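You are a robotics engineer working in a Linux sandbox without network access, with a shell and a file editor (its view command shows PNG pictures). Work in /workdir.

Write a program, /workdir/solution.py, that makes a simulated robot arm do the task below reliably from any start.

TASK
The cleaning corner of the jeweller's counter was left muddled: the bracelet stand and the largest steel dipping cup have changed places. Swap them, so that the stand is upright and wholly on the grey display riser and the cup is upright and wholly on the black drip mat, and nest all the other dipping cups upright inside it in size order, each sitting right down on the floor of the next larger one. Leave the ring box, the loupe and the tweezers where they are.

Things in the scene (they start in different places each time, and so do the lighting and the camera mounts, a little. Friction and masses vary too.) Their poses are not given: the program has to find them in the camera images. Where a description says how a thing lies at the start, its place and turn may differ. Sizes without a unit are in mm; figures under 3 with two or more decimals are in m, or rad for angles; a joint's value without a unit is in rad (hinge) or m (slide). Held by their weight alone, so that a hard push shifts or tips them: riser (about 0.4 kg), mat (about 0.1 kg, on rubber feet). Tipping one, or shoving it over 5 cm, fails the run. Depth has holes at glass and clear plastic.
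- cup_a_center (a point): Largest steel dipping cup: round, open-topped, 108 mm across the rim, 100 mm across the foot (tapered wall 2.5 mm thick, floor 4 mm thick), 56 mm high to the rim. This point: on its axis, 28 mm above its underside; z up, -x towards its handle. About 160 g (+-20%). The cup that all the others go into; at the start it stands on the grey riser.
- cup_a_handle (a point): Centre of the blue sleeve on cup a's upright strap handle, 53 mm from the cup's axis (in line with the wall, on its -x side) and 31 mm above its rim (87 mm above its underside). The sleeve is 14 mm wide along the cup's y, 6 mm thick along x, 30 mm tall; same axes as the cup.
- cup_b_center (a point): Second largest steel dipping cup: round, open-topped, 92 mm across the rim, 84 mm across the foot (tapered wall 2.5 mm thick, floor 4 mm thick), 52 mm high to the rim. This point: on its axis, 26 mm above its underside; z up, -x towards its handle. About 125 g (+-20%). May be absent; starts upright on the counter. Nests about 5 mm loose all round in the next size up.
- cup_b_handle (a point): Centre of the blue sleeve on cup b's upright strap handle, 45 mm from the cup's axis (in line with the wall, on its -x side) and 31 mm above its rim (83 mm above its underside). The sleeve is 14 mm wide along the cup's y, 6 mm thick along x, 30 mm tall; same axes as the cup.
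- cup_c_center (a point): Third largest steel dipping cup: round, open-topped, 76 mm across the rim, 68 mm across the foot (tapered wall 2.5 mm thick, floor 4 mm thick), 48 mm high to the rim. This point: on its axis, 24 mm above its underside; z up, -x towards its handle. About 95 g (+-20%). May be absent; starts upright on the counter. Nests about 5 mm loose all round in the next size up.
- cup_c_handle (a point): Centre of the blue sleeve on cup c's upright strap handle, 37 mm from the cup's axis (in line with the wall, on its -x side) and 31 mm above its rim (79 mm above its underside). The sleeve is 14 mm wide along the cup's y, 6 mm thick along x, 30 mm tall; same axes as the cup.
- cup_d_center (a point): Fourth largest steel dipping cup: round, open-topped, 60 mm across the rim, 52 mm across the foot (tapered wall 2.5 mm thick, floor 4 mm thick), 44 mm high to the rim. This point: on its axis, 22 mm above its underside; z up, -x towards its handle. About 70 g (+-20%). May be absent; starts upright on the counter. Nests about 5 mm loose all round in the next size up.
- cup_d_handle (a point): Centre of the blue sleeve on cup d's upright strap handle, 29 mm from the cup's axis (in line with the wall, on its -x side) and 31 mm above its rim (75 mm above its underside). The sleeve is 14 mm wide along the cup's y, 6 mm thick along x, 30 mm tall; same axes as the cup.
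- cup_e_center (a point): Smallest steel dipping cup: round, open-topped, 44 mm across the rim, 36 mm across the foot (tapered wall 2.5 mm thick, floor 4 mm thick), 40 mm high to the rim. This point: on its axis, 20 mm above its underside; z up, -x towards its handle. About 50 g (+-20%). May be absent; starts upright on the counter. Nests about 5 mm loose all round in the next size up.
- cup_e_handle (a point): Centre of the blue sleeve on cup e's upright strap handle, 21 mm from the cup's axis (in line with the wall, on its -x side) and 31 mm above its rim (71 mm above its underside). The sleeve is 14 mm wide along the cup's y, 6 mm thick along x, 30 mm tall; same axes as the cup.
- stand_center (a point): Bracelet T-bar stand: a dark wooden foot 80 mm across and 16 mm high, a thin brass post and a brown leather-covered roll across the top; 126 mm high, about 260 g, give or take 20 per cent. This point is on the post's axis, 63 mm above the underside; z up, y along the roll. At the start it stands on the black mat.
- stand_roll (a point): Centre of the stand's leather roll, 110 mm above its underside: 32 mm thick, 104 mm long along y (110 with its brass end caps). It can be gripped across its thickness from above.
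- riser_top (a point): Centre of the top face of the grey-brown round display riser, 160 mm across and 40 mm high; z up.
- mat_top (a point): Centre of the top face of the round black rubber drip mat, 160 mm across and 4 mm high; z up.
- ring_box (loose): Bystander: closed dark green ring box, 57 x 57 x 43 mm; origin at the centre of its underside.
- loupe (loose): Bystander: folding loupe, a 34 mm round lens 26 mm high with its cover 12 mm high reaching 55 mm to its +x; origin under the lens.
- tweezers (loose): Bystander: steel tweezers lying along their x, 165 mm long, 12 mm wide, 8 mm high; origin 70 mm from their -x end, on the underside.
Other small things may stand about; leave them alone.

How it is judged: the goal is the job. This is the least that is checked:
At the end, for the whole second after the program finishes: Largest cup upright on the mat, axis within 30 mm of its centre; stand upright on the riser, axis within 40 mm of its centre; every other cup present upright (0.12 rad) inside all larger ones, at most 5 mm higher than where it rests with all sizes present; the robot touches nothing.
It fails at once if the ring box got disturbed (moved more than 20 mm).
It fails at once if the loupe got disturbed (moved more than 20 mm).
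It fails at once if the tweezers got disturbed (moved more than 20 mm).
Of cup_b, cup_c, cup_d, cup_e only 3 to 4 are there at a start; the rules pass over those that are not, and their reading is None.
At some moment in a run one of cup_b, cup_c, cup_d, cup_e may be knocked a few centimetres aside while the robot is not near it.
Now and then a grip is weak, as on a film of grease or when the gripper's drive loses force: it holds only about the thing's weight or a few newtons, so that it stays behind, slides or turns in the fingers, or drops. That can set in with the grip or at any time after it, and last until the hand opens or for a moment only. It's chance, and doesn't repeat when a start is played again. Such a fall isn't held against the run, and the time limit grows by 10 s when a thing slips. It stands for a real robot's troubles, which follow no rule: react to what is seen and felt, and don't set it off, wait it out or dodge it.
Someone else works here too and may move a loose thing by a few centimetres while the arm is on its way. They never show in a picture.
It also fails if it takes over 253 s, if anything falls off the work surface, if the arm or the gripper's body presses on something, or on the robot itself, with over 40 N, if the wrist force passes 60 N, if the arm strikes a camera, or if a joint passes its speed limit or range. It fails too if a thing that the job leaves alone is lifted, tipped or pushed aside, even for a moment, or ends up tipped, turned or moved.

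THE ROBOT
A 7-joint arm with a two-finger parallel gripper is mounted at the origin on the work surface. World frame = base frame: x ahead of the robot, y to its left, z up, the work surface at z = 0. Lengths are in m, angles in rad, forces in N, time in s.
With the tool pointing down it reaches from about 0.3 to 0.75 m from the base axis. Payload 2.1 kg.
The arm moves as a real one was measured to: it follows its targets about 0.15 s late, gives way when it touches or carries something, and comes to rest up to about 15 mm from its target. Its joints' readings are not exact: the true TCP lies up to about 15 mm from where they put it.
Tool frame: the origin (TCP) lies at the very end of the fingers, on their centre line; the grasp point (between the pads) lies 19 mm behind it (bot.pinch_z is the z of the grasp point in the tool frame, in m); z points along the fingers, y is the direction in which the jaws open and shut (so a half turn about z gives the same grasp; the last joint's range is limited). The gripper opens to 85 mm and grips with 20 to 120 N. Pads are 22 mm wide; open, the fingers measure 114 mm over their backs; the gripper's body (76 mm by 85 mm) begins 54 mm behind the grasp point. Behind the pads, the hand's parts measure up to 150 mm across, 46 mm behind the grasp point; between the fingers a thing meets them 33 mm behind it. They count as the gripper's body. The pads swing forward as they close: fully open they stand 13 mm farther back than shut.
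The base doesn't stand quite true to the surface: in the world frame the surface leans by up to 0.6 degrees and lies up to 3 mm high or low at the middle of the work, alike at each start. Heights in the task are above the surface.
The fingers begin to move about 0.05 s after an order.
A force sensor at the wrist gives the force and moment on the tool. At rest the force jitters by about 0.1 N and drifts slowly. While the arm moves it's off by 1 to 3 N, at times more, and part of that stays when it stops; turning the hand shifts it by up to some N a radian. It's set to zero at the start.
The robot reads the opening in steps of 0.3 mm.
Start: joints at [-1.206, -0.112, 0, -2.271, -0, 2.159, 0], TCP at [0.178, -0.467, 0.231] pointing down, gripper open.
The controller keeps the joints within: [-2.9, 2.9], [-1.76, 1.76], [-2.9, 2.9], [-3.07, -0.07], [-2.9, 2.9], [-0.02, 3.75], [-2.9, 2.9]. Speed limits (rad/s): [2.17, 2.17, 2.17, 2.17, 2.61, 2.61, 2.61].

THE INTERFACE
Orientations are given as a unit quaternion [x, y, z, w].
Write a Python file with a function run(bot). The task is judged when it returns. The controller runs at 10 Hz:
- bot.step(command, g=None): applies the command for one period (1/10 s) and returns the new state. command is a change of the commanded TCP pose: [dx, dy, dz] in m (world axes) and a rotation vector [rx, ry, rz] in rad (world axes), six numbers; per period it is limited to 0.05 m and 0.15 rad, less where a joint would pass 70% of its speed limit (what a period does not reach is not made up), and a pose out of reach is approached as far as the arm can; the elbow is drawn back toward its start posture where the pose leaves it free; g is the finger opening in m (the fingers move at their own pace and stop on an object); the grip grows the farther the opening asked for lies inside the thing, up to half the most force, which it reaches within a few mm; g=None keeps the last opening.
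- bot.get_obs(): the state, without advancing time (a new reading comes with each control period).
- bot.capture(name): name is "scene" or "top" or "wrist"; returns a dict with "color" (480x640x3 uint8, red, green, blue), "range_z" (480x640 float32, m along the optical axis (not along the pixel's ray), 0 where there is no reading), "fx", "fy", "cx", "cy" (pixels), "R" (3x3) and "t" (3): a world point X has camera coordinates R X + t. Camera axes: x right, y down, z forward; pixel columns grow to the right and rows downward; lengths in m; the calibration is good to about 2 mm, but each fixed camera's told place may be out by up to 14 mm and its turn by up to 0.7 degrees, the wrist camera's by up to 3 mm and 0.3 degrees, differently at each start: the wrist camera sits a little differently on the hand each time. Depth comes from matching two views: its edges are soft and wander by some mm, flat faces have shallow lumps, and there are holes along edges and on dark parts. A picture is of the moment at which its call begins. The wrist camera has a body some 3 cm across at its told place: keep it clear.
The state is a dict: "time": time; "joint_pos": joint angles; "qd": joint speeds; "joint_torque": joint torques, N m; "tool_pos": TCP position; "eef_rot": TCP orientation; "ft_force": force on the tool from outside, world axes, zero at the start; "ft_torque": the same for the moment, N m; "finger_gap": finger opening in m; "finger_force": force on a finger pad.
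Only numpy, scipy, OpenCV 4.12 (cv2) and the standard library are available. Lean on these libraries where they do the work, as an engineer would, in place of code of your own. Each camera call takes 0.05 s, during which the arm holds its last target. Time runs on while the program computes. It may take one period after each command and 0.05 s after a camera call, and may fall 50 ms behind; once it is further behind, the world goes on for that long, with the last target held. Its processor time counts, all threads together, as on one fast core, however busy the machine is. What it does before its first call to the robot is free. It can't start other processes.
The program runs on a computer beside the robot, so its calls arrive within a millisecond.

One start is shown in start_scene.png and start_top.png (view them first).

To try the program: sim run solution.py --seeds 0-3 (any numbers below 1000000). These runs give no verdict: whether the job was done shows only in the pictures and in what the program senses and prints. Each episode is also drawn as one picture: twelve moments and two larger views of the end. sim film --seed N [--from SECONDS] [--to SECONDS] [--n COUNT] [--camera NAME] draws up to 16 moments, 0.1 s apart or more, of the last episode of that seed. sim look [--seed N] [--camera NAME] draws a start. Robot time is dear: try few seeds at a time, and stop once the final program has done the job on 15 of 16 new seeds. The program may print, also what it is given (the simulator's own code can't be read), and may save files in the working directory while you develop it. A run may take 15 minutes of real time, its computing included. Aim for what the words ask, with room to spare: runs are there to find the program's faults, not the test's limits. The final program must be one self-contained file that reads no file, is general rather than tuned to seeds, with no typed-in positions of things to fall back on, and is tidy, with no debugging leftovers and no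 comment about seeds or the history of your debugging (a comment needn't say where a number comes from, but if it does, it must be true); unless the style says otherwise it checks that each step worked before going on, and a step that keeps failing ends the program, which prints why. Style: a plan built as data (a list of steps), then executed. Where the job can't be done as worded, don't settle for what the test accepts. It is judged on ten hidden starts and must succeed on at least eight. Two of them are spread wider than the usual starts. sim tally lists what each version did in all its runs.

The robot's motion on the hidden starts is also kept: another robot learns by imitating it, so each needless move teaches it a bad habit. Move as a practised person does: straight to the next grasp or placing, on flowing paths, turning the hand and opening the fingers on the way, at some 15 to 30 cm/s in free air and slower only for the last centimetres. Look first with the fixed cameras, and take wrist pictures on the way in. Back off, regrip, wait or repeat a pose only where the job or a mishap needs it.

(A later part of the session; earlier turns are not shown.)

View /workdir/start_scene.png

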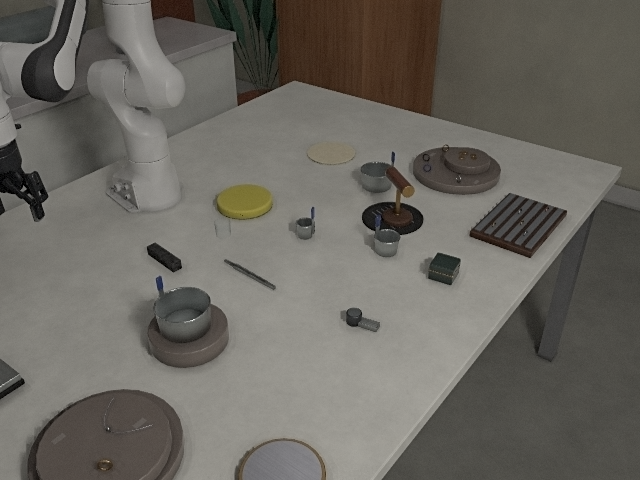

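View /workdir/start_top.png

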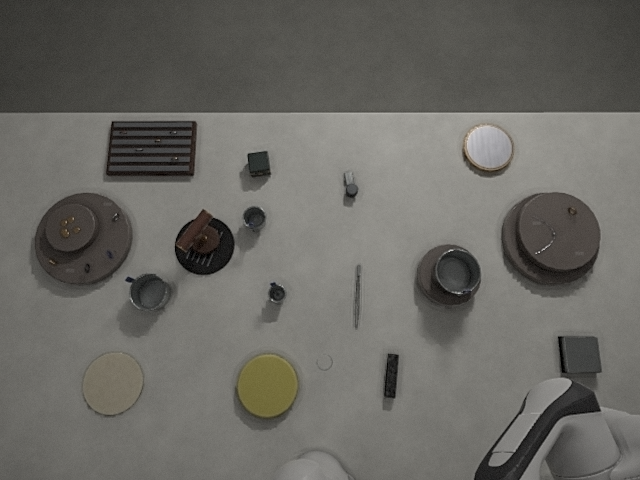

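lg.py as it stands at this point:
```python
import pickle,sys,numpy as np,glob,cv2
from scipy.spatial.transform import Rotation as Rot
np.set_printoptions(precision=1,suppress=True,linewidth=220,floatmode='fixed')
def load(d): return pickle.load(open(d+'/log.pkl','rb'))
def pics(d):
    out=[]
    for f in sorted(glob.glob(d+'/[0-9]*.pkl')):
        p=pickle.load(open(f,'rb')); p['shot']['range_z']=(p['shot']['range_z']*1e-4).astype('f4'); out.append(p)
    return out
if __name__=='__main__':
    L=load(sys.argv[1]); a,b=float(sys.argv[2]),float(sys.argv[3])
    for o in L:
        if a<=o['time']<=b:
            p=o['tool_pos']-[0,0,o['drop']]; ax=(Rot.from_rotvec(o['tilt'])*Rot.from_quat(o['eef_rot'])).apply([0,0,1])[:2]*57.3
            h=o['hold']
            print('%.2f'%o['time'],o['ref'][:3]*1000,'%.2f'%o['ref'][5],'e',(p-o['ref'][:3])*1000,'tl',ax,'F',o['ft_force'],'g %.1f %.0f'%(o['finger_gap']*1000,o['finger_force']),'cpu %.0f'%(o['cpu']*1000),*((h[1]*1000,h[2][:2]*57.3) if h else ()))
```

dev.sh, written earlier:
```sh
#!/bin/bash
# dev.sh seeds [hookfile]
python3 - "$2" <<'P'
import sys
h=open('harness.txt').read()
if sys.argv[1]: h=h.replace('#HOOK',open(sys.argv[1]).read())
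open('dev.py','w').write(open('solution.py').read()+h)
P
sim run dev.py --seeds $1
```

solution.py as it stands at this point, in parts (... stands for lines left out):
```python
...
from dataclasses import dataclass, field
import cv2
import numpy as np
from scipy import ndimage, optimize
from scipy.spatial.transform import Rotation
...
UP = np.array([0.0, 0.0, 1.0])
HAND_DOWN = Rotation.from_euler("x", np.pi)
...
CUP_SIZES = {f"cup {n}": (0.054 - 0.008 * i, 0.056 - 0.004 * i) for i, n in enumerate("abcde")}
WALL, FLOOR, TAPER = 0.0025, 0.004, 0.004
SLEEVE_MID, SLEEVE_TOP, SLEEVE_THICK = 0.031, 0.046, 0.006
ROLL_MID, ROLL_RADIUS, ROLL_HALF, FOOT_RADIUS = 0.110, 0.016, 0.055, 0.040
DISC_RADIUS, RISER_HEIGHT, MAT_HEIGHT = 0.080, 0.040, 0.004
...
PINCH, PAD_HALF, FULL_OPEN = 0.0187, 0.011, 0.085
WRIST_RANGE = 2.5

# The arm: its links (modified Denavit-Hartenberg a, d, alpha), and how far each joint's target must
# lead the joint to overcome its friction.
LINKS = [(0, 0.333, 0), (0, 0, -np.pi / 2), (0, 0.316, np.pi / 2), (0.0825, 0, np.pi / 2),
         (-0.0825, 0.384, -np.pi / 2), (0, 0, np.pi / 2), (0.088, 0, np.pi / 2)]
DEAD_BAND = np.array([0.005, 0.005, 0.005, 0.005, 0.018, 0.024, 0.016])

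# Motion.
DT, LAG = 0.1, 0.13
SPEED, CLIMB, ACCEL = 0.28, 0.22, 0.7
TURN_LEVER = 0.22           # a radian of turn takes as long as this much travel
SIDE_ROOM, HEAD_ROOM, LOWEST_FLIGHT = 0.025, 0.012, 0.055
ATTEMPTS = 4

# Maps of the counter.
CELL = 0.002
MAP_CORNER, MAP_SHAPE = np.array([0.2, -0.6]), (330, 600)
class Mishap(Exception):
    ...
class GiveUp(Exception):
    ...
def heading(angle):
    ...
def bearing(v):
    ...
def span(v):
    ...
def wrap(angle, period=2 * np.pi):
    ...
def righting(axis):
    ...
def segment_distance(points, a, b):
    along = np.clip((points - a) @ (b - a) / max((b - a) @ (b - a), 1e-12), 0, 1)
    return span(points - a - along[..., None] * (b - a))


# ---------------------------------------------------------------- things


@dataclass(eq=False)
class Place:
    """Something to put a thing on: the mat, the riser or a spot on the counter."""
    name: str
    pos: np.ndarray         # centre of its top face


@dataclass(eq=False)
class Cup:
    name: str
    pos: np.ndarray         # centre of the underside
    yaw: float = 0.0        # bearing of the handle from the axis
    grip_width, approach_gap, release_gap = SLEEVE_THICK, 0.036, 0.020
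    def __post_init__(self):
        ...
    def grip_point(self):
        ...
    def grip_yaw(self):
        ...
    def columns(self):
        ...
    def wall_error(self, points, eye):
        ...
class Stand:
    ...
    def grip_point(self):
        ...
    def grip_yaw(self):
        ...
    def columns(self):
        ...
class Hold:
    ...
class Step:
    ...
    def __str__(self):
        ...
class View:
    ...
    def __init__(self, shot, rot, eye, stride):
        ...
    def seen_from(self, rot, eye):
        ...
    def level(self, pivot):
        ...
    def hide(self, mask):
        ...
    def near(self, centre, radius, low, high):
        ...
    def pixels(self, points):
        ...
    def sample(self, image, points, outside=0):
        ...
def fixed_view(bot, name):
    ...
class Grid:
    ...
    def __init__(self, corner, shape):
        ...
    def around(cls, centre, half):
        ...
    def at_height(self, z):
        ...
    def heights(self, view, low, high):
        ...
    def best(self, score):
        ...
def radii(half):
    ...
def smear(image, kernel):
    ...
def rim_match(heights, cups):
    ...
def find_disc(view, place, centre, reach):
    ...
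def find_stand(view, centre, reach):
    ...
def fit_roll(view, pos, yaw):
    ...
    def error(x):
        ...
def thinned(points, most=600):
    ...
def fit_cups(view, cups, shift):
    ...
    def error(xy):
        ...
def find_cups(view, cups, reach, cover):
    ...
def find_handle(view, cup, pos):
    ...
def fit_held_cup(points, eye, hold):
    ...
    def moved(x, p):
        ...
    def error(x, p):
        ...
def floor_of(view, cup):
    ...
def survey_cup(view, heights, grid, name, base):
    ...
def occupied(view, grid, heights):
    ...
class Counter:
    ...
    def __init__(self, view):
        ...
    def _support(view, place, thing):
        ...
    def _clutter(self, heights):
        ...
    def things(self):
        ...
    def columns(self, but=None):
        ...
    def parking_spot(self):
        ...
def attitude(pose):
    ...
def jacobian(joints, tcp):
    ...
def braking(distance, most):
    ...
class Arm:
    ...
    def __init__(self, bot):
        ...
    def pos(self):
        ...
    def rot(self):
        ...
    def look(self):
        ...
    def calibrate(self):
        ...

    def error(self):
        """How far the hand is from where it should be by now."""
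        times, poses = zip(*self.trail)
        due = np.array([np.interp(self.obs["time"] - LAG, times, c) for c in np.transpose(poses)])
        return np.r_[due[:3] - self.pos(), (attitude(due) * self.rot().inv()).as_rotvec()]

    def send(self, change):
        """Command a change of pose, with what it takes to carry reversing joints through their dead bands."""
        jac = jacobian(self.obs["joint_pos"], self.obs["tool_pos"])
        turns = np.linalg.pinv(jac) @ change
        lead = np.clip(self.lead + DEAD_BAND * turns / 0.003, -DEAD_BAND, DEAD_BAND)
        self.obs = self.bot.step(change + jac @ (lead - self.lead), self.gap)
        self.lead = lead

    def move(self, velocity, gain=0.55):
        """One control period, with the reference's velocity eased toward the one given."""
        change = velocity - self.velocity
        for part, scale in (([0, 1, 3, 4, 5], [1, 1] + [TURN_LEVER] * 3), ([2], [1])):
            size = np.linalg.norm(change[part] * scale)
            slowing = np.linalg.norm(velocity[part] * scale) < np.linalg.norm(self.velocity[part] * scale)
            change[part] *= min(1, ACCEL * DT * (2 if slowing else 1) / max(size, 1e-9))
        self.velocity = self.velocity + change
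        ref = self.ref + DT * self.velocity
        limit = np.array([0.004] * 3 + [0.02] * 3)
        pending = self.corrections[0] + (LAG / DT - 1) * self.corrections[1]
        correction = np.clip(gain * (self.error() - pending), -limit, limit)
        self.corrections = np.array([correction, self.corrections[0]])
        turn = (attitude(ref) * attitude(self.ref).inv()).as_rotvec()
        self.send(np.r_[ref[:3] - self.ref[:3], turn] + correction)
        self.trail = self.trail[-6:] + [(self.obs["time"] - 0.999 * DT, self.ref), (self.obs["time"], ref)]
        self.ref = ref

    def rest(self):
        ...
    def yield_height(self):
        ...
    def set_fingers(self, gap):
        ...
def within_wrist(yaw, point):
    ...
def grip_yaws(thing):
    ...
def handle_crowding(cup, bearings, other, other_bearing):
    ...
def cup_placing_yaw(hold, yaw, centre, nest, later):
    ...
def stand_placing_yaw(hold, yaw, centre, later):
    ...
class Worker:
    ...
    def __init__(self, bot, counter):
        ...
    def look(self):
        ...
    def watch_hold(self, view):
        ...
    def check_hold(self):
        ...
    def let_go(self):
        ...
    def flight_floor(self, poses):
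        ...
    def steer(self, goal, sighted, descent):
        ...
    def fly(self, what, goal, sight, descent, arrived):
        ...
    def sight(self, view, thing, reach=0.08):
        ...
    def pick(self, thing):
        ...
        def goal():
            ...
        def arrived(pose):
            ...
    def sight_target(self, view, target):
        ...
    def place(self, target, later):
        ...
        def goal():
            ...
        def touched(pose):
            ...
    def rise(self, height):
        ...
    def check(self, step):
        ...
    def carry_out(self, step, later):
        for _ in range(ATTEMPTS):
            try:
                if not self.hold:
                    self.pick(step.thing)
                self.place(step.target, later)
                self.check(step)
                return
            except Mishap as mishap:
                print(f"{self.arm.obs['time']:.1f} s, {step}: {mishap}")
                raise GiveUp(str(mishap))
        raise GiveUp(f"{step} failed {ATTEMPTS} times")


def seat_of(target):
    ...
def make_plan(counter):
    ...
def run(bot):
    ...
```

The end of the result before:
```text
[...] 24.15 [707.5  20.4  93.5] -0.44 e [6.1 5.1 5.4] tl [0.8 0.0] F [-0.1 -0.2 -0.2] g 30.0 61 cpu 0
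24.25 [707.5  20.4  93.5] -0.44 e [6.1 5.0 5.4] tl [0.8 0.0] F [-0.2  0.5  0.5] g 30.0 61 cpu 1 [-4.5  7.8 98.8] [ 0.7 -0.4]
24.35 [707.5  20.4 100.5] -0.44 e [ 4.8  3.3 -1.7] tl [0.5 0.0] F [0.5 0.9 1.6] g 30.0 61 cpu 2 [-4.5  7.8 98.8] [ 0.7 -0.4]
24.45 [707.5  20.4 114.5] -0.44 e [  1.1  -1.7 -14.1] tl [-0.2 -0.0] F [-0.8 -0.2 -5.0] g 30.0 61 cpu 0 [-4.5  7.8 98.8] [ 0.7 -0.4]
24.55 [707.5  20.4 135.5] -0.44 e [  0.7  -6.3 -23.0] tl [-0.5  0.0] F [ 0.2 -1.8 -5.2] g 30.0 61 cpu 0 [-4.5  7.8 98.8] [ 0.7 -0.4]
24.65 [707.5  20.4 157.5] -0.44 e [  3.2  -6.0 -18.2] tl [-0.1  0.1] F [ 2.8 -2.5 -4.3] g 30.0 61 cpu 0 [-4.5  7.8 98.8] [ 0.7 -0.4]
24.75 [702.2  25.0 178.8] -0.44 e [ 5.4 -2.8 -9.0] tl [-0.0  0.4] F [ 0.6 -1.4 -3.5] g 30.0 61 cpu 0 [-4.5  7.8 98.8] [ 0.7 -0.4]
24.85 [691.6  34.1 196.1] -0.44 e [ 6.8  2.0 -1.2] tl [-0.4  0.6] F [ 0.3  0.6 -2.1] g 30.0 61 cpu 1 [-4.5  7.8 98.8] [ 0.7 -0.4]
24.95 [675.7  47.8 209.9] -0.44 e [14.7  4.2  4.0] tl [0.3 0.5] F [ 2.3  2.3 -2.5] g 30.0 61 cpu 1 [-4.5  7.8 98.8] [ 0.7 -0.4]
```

```bash
cd /workdir; cat > plant.py <<'E'
from lg import *
import solution as S
from scipy import optimize
np.set_printoptions(precision=4)
def fk(q):
    rot,o=np.eye(3),np.zeros(3); Z=[];O=[]
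    for (a,d,al),t in zip(S.LINKS,q):
        ca,sa,c,s=np.cos(al),np.sin(al),np.cos(t),np.sin(t)
        o=o+rot@[a,-d*sa,d*ca]; rot=rot@np.array([[c,-s,0],[s*ca,c*ca,-sa],[s*sa,c*sa,ca]]); Z.append(rot[:,2]);O.append(o)
    p=o+.2804*rot[:,2]; Z=np.array(Z)
    return p,rot,np.vstack([np.cross(Z,p-np.array(O)).T,Z.T])
Q0=np.array([-1.206,-.1117,0,-2.2712,0,2.1591,0])
def ik(q,p,R,near=None):
    for k in range(4):
        p0,R0,J=fk(q); Ji=np.linalg.pinv(J)
        q=q+Ji@np.r_[p-p0,Rot.from_matrix(R@R0.T).as_rotvec()]
        if k==0: q=q+(np.eye(7)-Ji@J)@((Q0-q)*.05 if near is None else near-q)
    return q
def adv(q,v,u0,u1,T,P,ramp):
    d,tau,m=P
    for k in range(int(round(T/.005))):
        u=u0+(u1-u0)*min(1,(k+1)*.005/ramp); v=v+.005*(u-q-tau*v)/m; v=np.sign(v)*np.maximum(abs(v)-.005*d/m,0); q=q+.005*v
    return q,v
if __name__=='__main__':
    L=load(sorted(glob.glob('data/r_*'))[-1])[:260]; p,R,_=fk(Q0); U=[];q=Q0
    for o in L:
        p=p+o['cmd'][:3]; R=Rot.from_rotvec(o['cmd'][3:]).as_matrix()@R; q=ik(q,p,R,o['joint_pos']); U.append(q)
    A=np.array([o['joint_pos'] for o in L]); T=np.diff([L[0]['time']-.1]+[o['time'] for o in L])
    def res(x,ramp):
        P=abs(x.reshape(3,7))*[[.01],[.1],[.01]]; q,v,u=Q0,np.zeros(7),Q0; out=[]
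        for u1,t in zip(U,T):
            q,v=adv(q,v,u,u,min(t-.1,.3),P,ramp); q,v=adv(q,v,u,u1,.1,P,ramp); u=u1; out.append(q)
        return (np.array(out)-A).ravel()
    sp=np.tile(np.tile(np.eye(7),(1,3)),(len(L),1))
    for ramp in (.005,.1):
        f=optimize.least_squares(res,np.r_[[.8]*4,[2]*3,[1.3]*7,[.6]*7],args=(ramp,),diff_step=.01,jac_sparsity=sp,max_nfev=15,loss='soft_l1',f_scale=.003)
        print(ramp,abs(f.x.reshape(3,7))*[[.01],[.1],[.01]],f.fun.reshape(-1,7).std(0))
E
python3 plant.py
```

```text
0.005 [[0.0007 0.0021 0.0003 0.0049 0.0184 0.0239 0.0163]
 [0.1852 0.2776 0.1902 0.2924 0.2377 0.2140 0.2283]
 [0.0159 0.0323 0.0094 0.0346 0.0091 0.0243 0.0247]] [0.0081 0.0102 0.0083 0.0119 0.0081 0.0138 0.0085]
0.1 [[0.0011 0.0021 0.0000 0.0047 0.0191 0.0263 0.0154]
 [0.1355 0.2316 0.1422 0.2485 0.1712 0.1549 0.1835]
 [0.0099 0.0214 0.0028 0.0220 0.0071 0.0170 0.0149]] [0.0080 0.0098 0.0082 0.0115 0.0078 0.0126 0.0082]
```

```bash
cd /workdir; python3 - <<'E'
s=open('plant.py').read()
s=s.replace("return (np.array(out)-A).ravel()","r=np.array(out)-A; G[:]=[r]; return (r[6:]-r[:-6]).ravel()").replace("(len(L),1))","(len(L)-6,1)); G=[]").replace("f.fun.reshape(-1,7).std(0))","f.fun.reshape(-1,7).std(0)); res(f.x,ramp); print(G[0][::25]); print(abs(np.diff(U,axis=0)).max(0)*10)")
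open('plant.py','w').write(s)
E
python3 plant.py
```

```text
0.005 [[0.0047 0.0082 0.0030 0.0087 0.0166 0.0320 0.0203]
 [0.1776 0.2472 0.1863 0.2760 0.2351 0.1714 0.2257]
 [0.0191 0.0298 0.0136 0.0329 0.0255 0.0236 0.0240]] [0.0072 0.0118 0.0070 0.0151 0.0045 0.0145 0.0097]
[[ 0.0009 -0.0000  0.0031 -0.0026 -0.0014  0.0048  0.0011]
 [-0.0065  0.0010  0.0084  0.0111 -0.0130 -0.0226  0.0113]
 [-0.0190  0.0050  0.0085  0.0070 -0.0139 -0.0154  0.0015]
 [-0.0058  0.0116  0.0054 -0.0294 -0.0024  0.0112  0.0013]
 [ 0.0006 -0.0098  0.0003  0.0055 -0.0025 -0.0034  0.0004]
 [-0.0079 -0.0104  0.0066  0.0106 -0.0038 -0.0006  0.0039]
 [-0.0155  0.0131  0.0130 -0.0301  0.0072  0.0025 -0.0067]
 [-0.0004 -0.0139  0.0014  0.0047  0.0128  0.0040 -0.0126]
 [-0.0012  0.0109 -0.0086  0.0129 -0.0002 -0.0045 -0.0013]
 [-0.0047 -0.0100  0.0068 -0.0058  0.0096 -0.0074 -0.0160]
 [-0.0011 -0.0138  0.0023  0.0030 -0.0054  0.0018  0.0003]]
[0.4529 0.7550 0.3687 0.9157 0.4444 0.6894 1.6726]
0.1 [[0.0051 0.0081 0.0032 0.0088 0.0165 0.0305 0.0196]
 [0.1344 0.2049 0.1386 0.2325 0.2021 0.1417 0.1848]
 [0.0124 0.0190 0.0066 0.0218 0.0129 0.0154 0.0146]] [0.0070 0.0112 0.0070 0.0144 0.0042 0.0131 0.0090]
[[ 0.0001 -0.0000  0.0015 -0.0008 -0.0002  0.0008  0.0001]
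 [-0.0081 -0.0003  0.0089  0.0109 -0.0124 -0.0236  0.0109]
 [-0.0184  0.0052  0.0091  0.0069 -0.0129 -0.0124 -0.0006]
 [-0.0089  0.0110  0.0062 -0.0281 -0.0017  0.0096 -0.0005]
 [ 0.0006 -0.0102  0.0004  0.0053 -0.0027 -0.0037  0.0011]
 [-0.0090 -0.0110  0.0064  0.0118 -0.0036 -0.0010  0.0016]
 [-0.0138  0.0118  0.0137 -0.0304  0.0071  0.0029 -0.0046]
 [-0.0002 -0.0142  0.0013  0.0046  0.0126  0.0025 -0.0130]
 [-0.0021  0.0103 -0.0090  0.0151  0.0000 -0.0070 -0.0059]
 [-0.0044 -0.0077  0.0065 -0.0068  0.0085 -0.0038 -0.0152]
 [-0.0017 -0.0143  0.0026  0.0032 -0.0054  0.0011  0.0010]]
[0.4529 0.7550 0.3687 0.9157 0.4444 0.6894 1.6726]
```

```bash
cd /workdir; python3 - <<'E'
s=open('solution.py').read()
s=s.replace('''    def send(self, change):
        """Command a change of pose, with what it takes to carry reversing joints through their dead bands."""
''','''    def friction_lead(self, change):
        """What to add to a change of pose to carry the joints that reverse through their dead bands."""
''').replace('''        self.obs = self.bot.step(change + jac @ (lead - self.lead), self.gap)
        self.lead = lead
''','''        extra, self.lead = jac @ (lead - self.lead), lead
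        return extra
''').replace('''        self.send(np.r_[ref[:3] - self.ref[:3], turn] + correction)
''','''        change = np.r_[ref[:3] - self.ref[:3], turn]
        self.obs = self.bot.step(change + self.friction_lead(change) + correction, self.gap)
''').replace("def move(self, velocity, gain=0.55):","def move(self, velocity, feedback=True):").replace("gain * (self.error()","feedback * GAIN * (self.error()").replace("gain=0)","feedback=False)").replace("DT, LAG = 0.1, 0.13","DT, LAG, GAIN = 0.1, 0.13, 0.55")
open('solution.py','w').write(s)
E
cat solution.py > exp2.py; cat >> exp2.py <<'E'
def run(bot):
    global LAG,GAIN,DEAD_BAND,ACCEL
    np.set_printoptions(precision=1,suppress=True,linewidth=200)
    arm=Arm(bot)
    def go(g,vm=.22,n=0):
        g=np.array(g); out=[]
        while True:
            w=g-arm.ref; l=max(np.linalg.norm(w[:3]),.22*abs(w[5]),1e-9)
            if l<.001: break
            arm.move(w/l*braking(l,vm)); out.append(arm.pos()-g[:3])
        return np.array(out)*1000
    P=[np.array([.66,-.15]),np.array([.45,.1])]
    go([*P[0],.3,0,0,0],.28)
    k=0
    for LAG,GAIN,DEAD_BAND,ACCEL in [(.13,.55,np.array([4,4,4,4,18,26,16])*1e-3,.7),(.16,.4,np.array([4,4,4,4,18,26,16])*1e-3,.5),(.16,.4,np.array([4,7,4,7,18,30,16])*1e-3,.5),(.16,.4,np.array([2,1,2,1,18,30,16])*1e-3,.5)]:
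      print(LAG,GAIN,DEAD_BAND,ACCEL)
      for _ in (0,1):
        k+=1;p=P[k%2]
        a=go([*p,.3,0,0,.5*(k%2)],.28); b=go([*p,.2,0,0,.5*(k%2)])
        for i in range(3): arm.rest()
        c=go([*p,.3,0,0,.5*(k%2)])
        print(p,'down x',b[:,0],'\n  y',b[:,1],'\n up x',c[:7,0],'y',c[:7,1],'z',c[:7,2]+100)
E
sim run exp2.py --seeds 0
```

```text
seed 0: ran (42.4 s)
  peaks (forces smoothed over 0.04 s; joint_speed as a share of its limit): {'wrist_N': 1.79, 'joint_speed': 0.51}
  printed:
    0.13 0.55 [0. 0. 0. 0. 0. 0. 0.] 0.7
    [0.5 0.1] down x [ 2.1  0.7 -4.1 -7.3 -7.7 -5.7 -2.5  0.7  2.6  2.9  2.3  1.3] 
      y [-1.1 -0.4 -0.9 -1.   0.   1.3  1.1 -0.1 -1.2 -1.8 -1.9 -1.8] 
     up x [ 0.2 -0.1  0.1  2.4  3.8  2.2 -1.2] y [-1.5 -1.1 -0.9 -1.6 -2.5 -3.  -2.3] z [ 1.1  1.7  8.7 26.5 51.1 73.3 87.5]
    [ 0.7 -0.1] down x [0.3 2.4 6.2 7.3 6.5 4.9 3.6 3.5 3.6 3.2 2.4 1.6] 
      y [ 1.   0.3 -0.2  0.6  2.   2.7  2.6  1.7  0.8  0.5  0.8  1.3] 
     up x [ 0.4 -0.3 -3.  -4.5 -5.5 -6.3 -6.5] y [ 1.4  1.   0.3 -1.1 -2.6 -3.4 -3.2] z [ 1.   4.3 15.3 35.  58.3 76.5 86.5]
    0.16 0.4 [0. 0. 0. 0. 0. 0. 0.] 0.5
    [0.5 0.1] down x [ 3.6  2.  -2.5 -5.7 -6.5 -5.6 -3.7 -1.6 -0.1  0.5  0.5  0.2] 
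      y [-1.6 -1.  -1.5 -2.1 -2.1 -1.5 -0.5  0.5  1.1  1.3  0.9  0.3] 
     up x [ 0.1 -0.3 -0.4  1.4  3.2  3.1  1. ] y [-0.2  0.1  0.5  0.7  0.4 -0.2 -1. ] z [ 2.9  3.   6.5 17.8 36.6 57.7 74.4]
    [ 0.7 -0.1] down x [0.1 1.8 5.6 7.3 7.3 6.5 5.3 4.5 4.2 3.6 2.9 2.3] 
      y [2.7 2.1 1.3 1.4 2.5 3.6 4.3 3.9 3.  2.2 2.  1.8] 
     up x [ 1.8  1.1 -1.4 -2.9 -4.  -5.  -5.5] y [ 1.3  1.   0.4 -1.  -2.7 -4.  -4.3] z [ 1.6  3.3 10.7 25.5 45.  63.7 76.4]
    0.16 0.4 [0. 0. 0. 0. 0. 0. 0.] 0.5
    [0.5 0.1] down x [ 3.6  1.8 -3.3 -6.4 -6.5 -5.2 -3.2 -1.2  0.   0.4  0.2 -0.1] 
      y [-1.7 -1.1 -1.9 -2.3 -2.1 -1.4 -0.5  0.4  1.1  1.3  1.   0.4] 
     up x [0.1 0.5 1.5 2.9 3.6 2.8 0.6] y [-0.1  0.4  1.1  1.2  0.7 -0.2 -0.9] z [ 2.7  4.  10.4 23.1 41.1 60.2 75.1]
    [ 0.7 -0.1] down x [0.1 2.2 6.3 7.8 7.7 6.6 5.3 4.4 3.8 3.2 2.5 1.9] 
      y [2.7 2.  0.9 1.1 2.2 3.7 4.3 4.  3.  2.3 2.1 1.9] 
     up x [ 1.4  0.9 -0.5 -1.8 -3.3 -4.5 -5. ] y [ 1.3  1.   0.4 -1.  -2.8 -4.1 -4.6] z [ 1.9  4.8 15.6 32.2 50.5 66.3 76.7]
    0.16 0.4 [0. 0. 0. 0. 0. 0. 0.] 0.5
    [0.5 0.1] down x [ 3.6  2.4 -1.4 -4.9 -6.4 -6.1 -4.4 -2.1 -0.3  0.6  0.6  0.2] 
      y [-1.7 -1.  -1.3 -1.9 -2.1 -1.7 -0.8  0.2  0.9  1.4  1.3  0.8] 
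     up x [ 0.  -2.8 -6.1 -4.5 -0.9  1.1 -0.1] y [ 0.1 -0.1 -0.2  0.3  0.8  0.8  0.3] z [ 3.   1.9  2.2 11.4 30.7 53.9 72.9]
    [ 0.7 -0.1] down x [ 0.1  3.6  8.7 10.3  9.6  7.9  6.3  5.2  4.8  4.3  3.5  2.6] 
      y [2.8 1.9 0.5 0.3 0.8 1.6 2.2 2.2 1.8 1.5 1.3 1.1] 
     up x [ 2.  -1.  -5.6 -7.5 -7.5 -7.3 -7.5] y [ 0.6  1.   1.1  0.  -1.7 -3.  -3.2] z [ 1.3  1.   4.8 17.5 38.3 60.4 76.1]
seed 0 drawn, picture: /workdir/pics/film_20_0.png
1 run
```

```bash
cd /workdir; python3 - <<'E'
s=open('solution.py').read()
s=s.replace("DT, LAG, GAIN = 0.1, 0.13, 0.55","DT, LAG, GAIN = 0.1, 0.15, 0.45").replace("0.28, 0.22, 0.7","0.28, 0.22, 0.6").replace("[0.005, 0.005, 0.005, 0.005, 0.018, 0.024, 0.016]","[0.004, 0.007, 0.004, 0.007, 0.016, 0.022, 0.016]").replace("0.036, 0.020","0.036, 0.022")
s=s.replace('''                raise GiveUp(str(mishap))
''','''                self.arm.gap = 0.06
                self.arm.rest()
                self.rise(0.05)
                for _ in range(5):
                    self.arm.move(np.zeros(6))
                self.look()
                step.thing.pos[2] = 0 if span(step.thing.pos - self.counter.riser.pos) > 0.08 else 0.04
''')
open('solution.py','w').write(s)
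E
./dev.sh 3-10 > out.txt; cat out.txt | cut -c1-200 | grep -v '^    stand \['
```

```text
seed 3: ran (66.57 s, 0.47 s of it while the program computed)
  peaks (forces smoothed over 0.04 s; joint_speed as a share of its limit): {'wrist_N': 7.4, 'joint_speed': 0.64}; upsets: ['cup_b was moved 25 mm at 2.8 s', 'cup_e knocked at 31.0 s']
  printed:
    plan: stand to a free spot; cup a to mat; stand to riser; cup b to cup a; cup c to cup b; cup d to cup c; cup e to cup d
    11.2 s, stand to a free spot: done
    cup a [-0.15096554 -0.41635678  0.        ] 0.8333333333333334 (np.float64(0.004301367187793455), np.float64(0.0014607348075838574)) [ 1.86981156 -1.30995343  0.        ]
    20.6 s, cup a to mat: done
    28.2 s, stand to riser: done
    cup b [0.65193833 1.27398756 0.        ] 0.75 (np.float64(0.008379625079585652), np.float64(0.003709492690435796)) [ 1.65820517 -0.79728405  0.        ]
    36.6 s, cup b to cup a: done
    cup c [-0.14592049 -0.53965572  0.        ] 0.625 (np.float64(0.012368738993841222), np.float64(0.00637862557313859)) [-1.0642165  -1.03998356  0.        ]
    47.4 s, cup c to cup b: done
    cup d [ 0.16642005 -0.36393309  0.        ] 0.875 (np.float64(0.016271749895076192), np.float64(0.012487342637862492)) [ 2.55967508 -2.00650197  0.        ]
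    54.8 s, cup d to cup c: done
    cup e [-0.46563785 -0.35682158  0.        ] 0.8333333333333334 (np.float64(0.02040051717581143), np.float64(0.01970018214006252)) [-0.77973024 -0.75836133  0.        ]
    64.7 s, cup e to cup d: done
    data/r_220045128
seed 4: ran (52.03 s, 0.43 s of it while the program computed)
  peaks (forces smoothed over 0.04 s; joint_speed as a share of its limit): {'wrist_N': 8.53, 'joint_speed': 0.65}
  printed:
    plan: stand to a free spot; cup a to mat; stand to riser; cup c to cup a; cup d to cup c; cup e to cup d
    9.0 s, stand to a free spot: done
    cup a [-0.79698815 -0.73666659  0.        ] 0.7916666666666666 (np.float64(0.004254990945375138), np.float64(0.001805787508756925)) [1.0260199  1.58871675 0.        ]
    17.8 s, cup a to mat: done
    25.1 s, stand to riser: done
    cup c [-0.30955616 -0.06650156  0.        ] 0.875 (np.float64(0.008393898379690175), np.float64(0.0007401088883176013)) [ 0.36957395 -1.7627886   0.        ]
    34.4 s, cup c to cup a: done
    cup d [-0.29072755 -0.33992324  0.        ] 0.7083333333333334 (np.float64(0.012361594863837904), np.float64(0.0045410857715217695)) [1.65836394 0.32118438 0.        ]
    42.6 s, cup d to cup c: done
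    cup e [-0.58176694 -0.44267095  0.        ] 0.8333333333333334 (np.float64(0.01624354259919381), np.float64(0.0248132682118502)) [ 1.0108675  -0.01633723  0.        ]
    50.1 s, cup e to cup d: done
    data/r_220024450
seed 5: ran (54.92 s, 0.37 s of it while the program computed)
  peaks (forces smoothed over 0.04 s; joint_speed as a share of its limit): {'wrist_N': 6.1, 'joint_speed': 0.53}
  printed:
    plan: stand to a free spot; cup a to mat; stand to riser; cup b to cup a; cup c to cup b; cup d to cup c
    11.2 s, stand to a free spot: done
    cup a [-0.2669413  -0.69215289  0.        ] 0.8333333333333334 (np.float64(0.004281796734439193), np.float64(0.0014422274026542742)) [ 0.26861892 -3.16488776  0.        ]
    20.7 s, cup a to mat: done
    28.6 s, stand to riser: done
    cup b [0.82182621 0.78004758 0.        ] 0.8333333333333334 (np.float64(0.008614888438362662), np.float64(0.006736361468725992)) [ 2.96767568 -1.55948313  0.        ]
    38.5 s, cup b to cup a: done
    cup c [-0.23301409 -0.24172836  0.        ] 0.875 (np.float64(0.012322753825180256), np.float64(0.001540133342379205)) [ 0.87537846 -1.29900465  0.        ]
    45.9 s, cup c to cup b: done
    cup d [-0.26107123 -0.68652633  0.        ] 0.7916666666666666 (np.float64(0.016381145720278066), np.float64(0.016661057128355635)) [ 1.66277808 -1.51851433  0.        ]
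    53.1 s, cup d to cup c: done
    data/r_220029274
seed 6: ran (69.2 s, 0.4 s of it while the program computed)
  peaks (forces smoothed over 0.04 s; joint_speed as a share of its limit): {'wrist_N': 5.43, 'joint_speed': 0.52}; upsets: ['cup_b knocked at 18.4 s']
  printed:
    plan: stand to a free spot; cup a to mat; stand to riser; cup b to cup a; cup c to cup b; cup d to cup c; cup e to cup d
    9.2 s, stand to a free spot: done
    cup a [-1.33661301 -1.10064133  0.        ] 0.9166666666666666 (np.float64(0.004268916125502214), np.float64(0.00347054400452959)) [0.29622462 2.18277781 0.        ]
    19.9 s, cup a to mat: done
    27.6 s, stand to riser: done
    cup b [-0.70119562 -0.61933785  0.        ] 0.8333333333333334 (np.float64(0.00826676955151347), np.float64(0.00274122737667187)) [1.28573982 0.35272147 0.        ]
    36.0 s, cup b to cup a: done
    cup c [-0.42825277 -0.11730889  0.        ] 0.75 (np.float64(0.012263185235937953), np.float64(0.005184575973283561)) [ 0.484436   -0.40137389  0.        ]
    44.5 s, cup c to cup b: done
    cup d [-0.32520862 -0.45606586  0.        ] 0.9583333333333334 (np.float64(0.016412541745113283), np.float64(0.01130550335960491)) [0.83783358 0.21666359 0.        ]
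    54.2 s, cup d to cup c: done
    cup e [-1.10382998  0.53259049  0.        ] 0.9166666666666666 (np.float64(0.020428469826373575), np.float64(0.031793646860590837)) [-1.41870807  0.3619038   0.        ]
    67.3 s, cup e to cup d: done
    data/r_220047692
seed 7: ran (54.38 s, 0.33 s of it while the program computed)
  peaks (forces smoothed over 0.04 s; joint_speed as a share of its limit): {'wrist_N': 4.57, 'joint_speed': 0.51}; upsets: ['cup_c knocked at 28.1 s']
  printed:
    plan: stand to a free spot; cup a to mat; stand to riser; cup b to cup a; cup c to cup b; cup e to cup c
    10.7 s, stand to a free spot: done
    cup a [-0.41319673 -0.38466739  0.        ] 0.7916666666666666 (np.float64(0.004211224451314655), np.float64(0.0012279076033840867)) [ 0.21501412 -1.5868097   0.        ]
    19.2 s, cup a to mat: done
    26.7 s, stand to riser: done
    cup b [-0.24338138 -0.30464203  0.        ] 0.9166666666666666 (np.float64(0.00834230207497616), np.float64(4.577235734918701e-05)) [ 0.68090225 -1.40332897  0.        ]
    36.5 s, cup b to cup a: done
    cup c [-0.24513065 -0.3865346   0.        ] 0.7916666666666666 (np.float64(0.012308968446842063), np.float64(0.004524771888069304)) [0.66445978 0.63553061 0.        ]
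    44.6 s, cup c to cup b: done
    cup e [-0.72048253  0.71346183  0.        ] 0.7916666666666666 (np.float64(0.016354109559599064), np.float64(0.007242370214356028)) [-0.29043656 -0.61623538  0.        ]
    52.5 s, cup e to cup c: done
    data/r_220101866
seed 8: ran (59.49 s, 0.34 s of it while the program computed)
  peaks (forces smoothed over 0.04 s; joint_speed as a share of its limit): {'wrist_N': 9.24, 'joint_speed': 0.62}; upsets: ['cup_d knocked at 14.5 s', 'cup_b was moved 16 mm at 27.3 s']
  printed:
    plan: stand to a free spot; cup a to mat; stand to riser; cup b to cup a; cup c to cup b; cup d to cup c
    8.9 s, stand to a free spot: done
    cup a [ 0.28690886 -0.34750182  0.        ] 0.9583333333333334 (np.float64(0.004218572517880319), np.float64(0.0009798292177836758)) [1.79666593 0.0911153  0.        ]
    17.8 s, cup a to mat: done
    25.3 s, stand to riser: done
    cup b [-0.23297107 -0.57558376  0.        ] 0.9166666666666666 (np.float64(0.008306346730578163), np.float64(0.0037895082317085525)) [ 1.4597472  -0.30163386  0.        ]
    34.3 s, cup b to cup a: done
    cup c [-1.27736225 -2.42893022  0.        ] 1.0 (np.float64(0.012190777091288203), np.float64(0.0060772671449323325)) [ 1.48198505 -0.15906457  0.        ]
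    45.4 s, cup c to cup b: done
    49.6 s, cup d to cup c: the cup d slipped out of the fingers
    cup d [-0.52869589 -0.48454298  0.        ] 1.0 (np.float64(0.01613222064650738), np.float64(0.0024269829163091295)) [0.14956371 0.52376353 0.        ]
    57.6 s, cup d to cup c: done
    data/r_220164823
seed 9: ran (53.43 s, 0.33 s of it while the program computed)
  peaks (forces smoothed over 0.04 s; joint_speed as a share of its limit): {'wrist_N': 7.55, 'joint_speed': 0.52}; upsets: ['cup_c was moved 22 mm at 4.4 s', 'cup_e knocked at 36.5 s']
  printed:
    plan: stand to a free spot; cup a to mat; stand to riser; cup c to cup a; cup d to cup c; cup e to cup d
    10.2 s, stand to a free spot: done
    cup a [-0.42876775 -0.25106485  0.        ] 0.9166666666666666 (np.float64(0.0042660210854066315), np.float64(0.0022574137331320323)) [ 0.52009875 -3.6430674   0.        ]
    18.3 s, cup a to mat: done
    26.1 s, stand to riser: done
    cup c [-0.01950161 -0.39849307  0.        ] 0.9583333333333334 (np.float64(0.00836198142156527), np.float64(0.0014015846718419865)) [ 0.85456381 -0.34336112  0.        ]
    34.3 s, cup c to cup a: done
    cup d [-0.26863605  0.02893191  0.        ] 0.7083333333333334 (np.float64(0.012354081422874186), np.float64(0.007295583092136051)) [ 0.74265494 -0.21868642  0.        ]
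    42.2 s, cup d to cup c: done
    cup e [-0.45747883  0.27460474  0.        ] 0.875 (np.float64(0.016390122956687198), np.float64(0.015584559737494364)) [-0.17684353  1.29831244  0.        ]
    51.6 s, cup e to cup d: done
    data/r_220150801
seed 10: ran (61.73 s, 0.38 s of it while the program computed)
  peaks (forces smoothed over 0.04 s; joint_speed as a share of its limit): {'wrist_N': 5.52, 'joint_speed': 0.51}; upsets: ['cup_d knocked at 15.1 s']
  printed:
    plan: stand to a free spot; cup a to mat; stand to riser; cup b to cup a; cup d to cup b; cup e to cup d
    9.0 s, stand to a free spot: done
    cup a [-0.01673275 -0.63186771  0.        ] 0.9583333333333334 (np.float64(0.0044906557067409935), np.float64(0.00788111591312742)) [1.42802561 0.76547318 0.        ]
    17.8 s, cup a to mat: done
    25.0 s, stand to riser: done
    cup b [ 0.09023294 -0.37522034  0.        ] 0.8333333333333334 (np.float64(0.008332534999268892), np.float64(0.00331293592718169)) [ 0.2126169  -0.15728142  0.        ]
    35.3 s, cup b to cup a: done
    cup d [-0.41840101 -0.43760988  0.        ] 0.9583333333333334 (np.float64(0.012280533364702903), np.float64(0.005044292899498836)) [0.79908423 0.56769677 0.        ]
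    43.0 s, cup d to cup b: done
    cup e [-0.71944536  0.08297883  0.        ] 0.7916666666666666 (np.float64(0.016275889014138793), np.float64(0.03788864513251991)) [0.39353787 0.06750004 0.        ]
    59.9 s, cup e to cup d: done
    data/r_220136467
seed 3 drawn, picture: /workdir/pics/film_28_3.png
seed 4 drawn, picture: /workdir/pics/film_28_4.png
seed 5 drawn, picture: /workdir/pics/film_28_5.png
seed 6 drawn, picture: /workdir/pics/film_28_6.png
seed 7 drawn, picture: /workdir/pics/film_28_7.png
seed 8 drawn, picture: /workdir/pics/film_28_8.png
seed 9 drawn, picture: /workdir/pics/film_28_9.png
seed 10 drawn, picture: /workdir/pics/film_28_10.png
8 run
```

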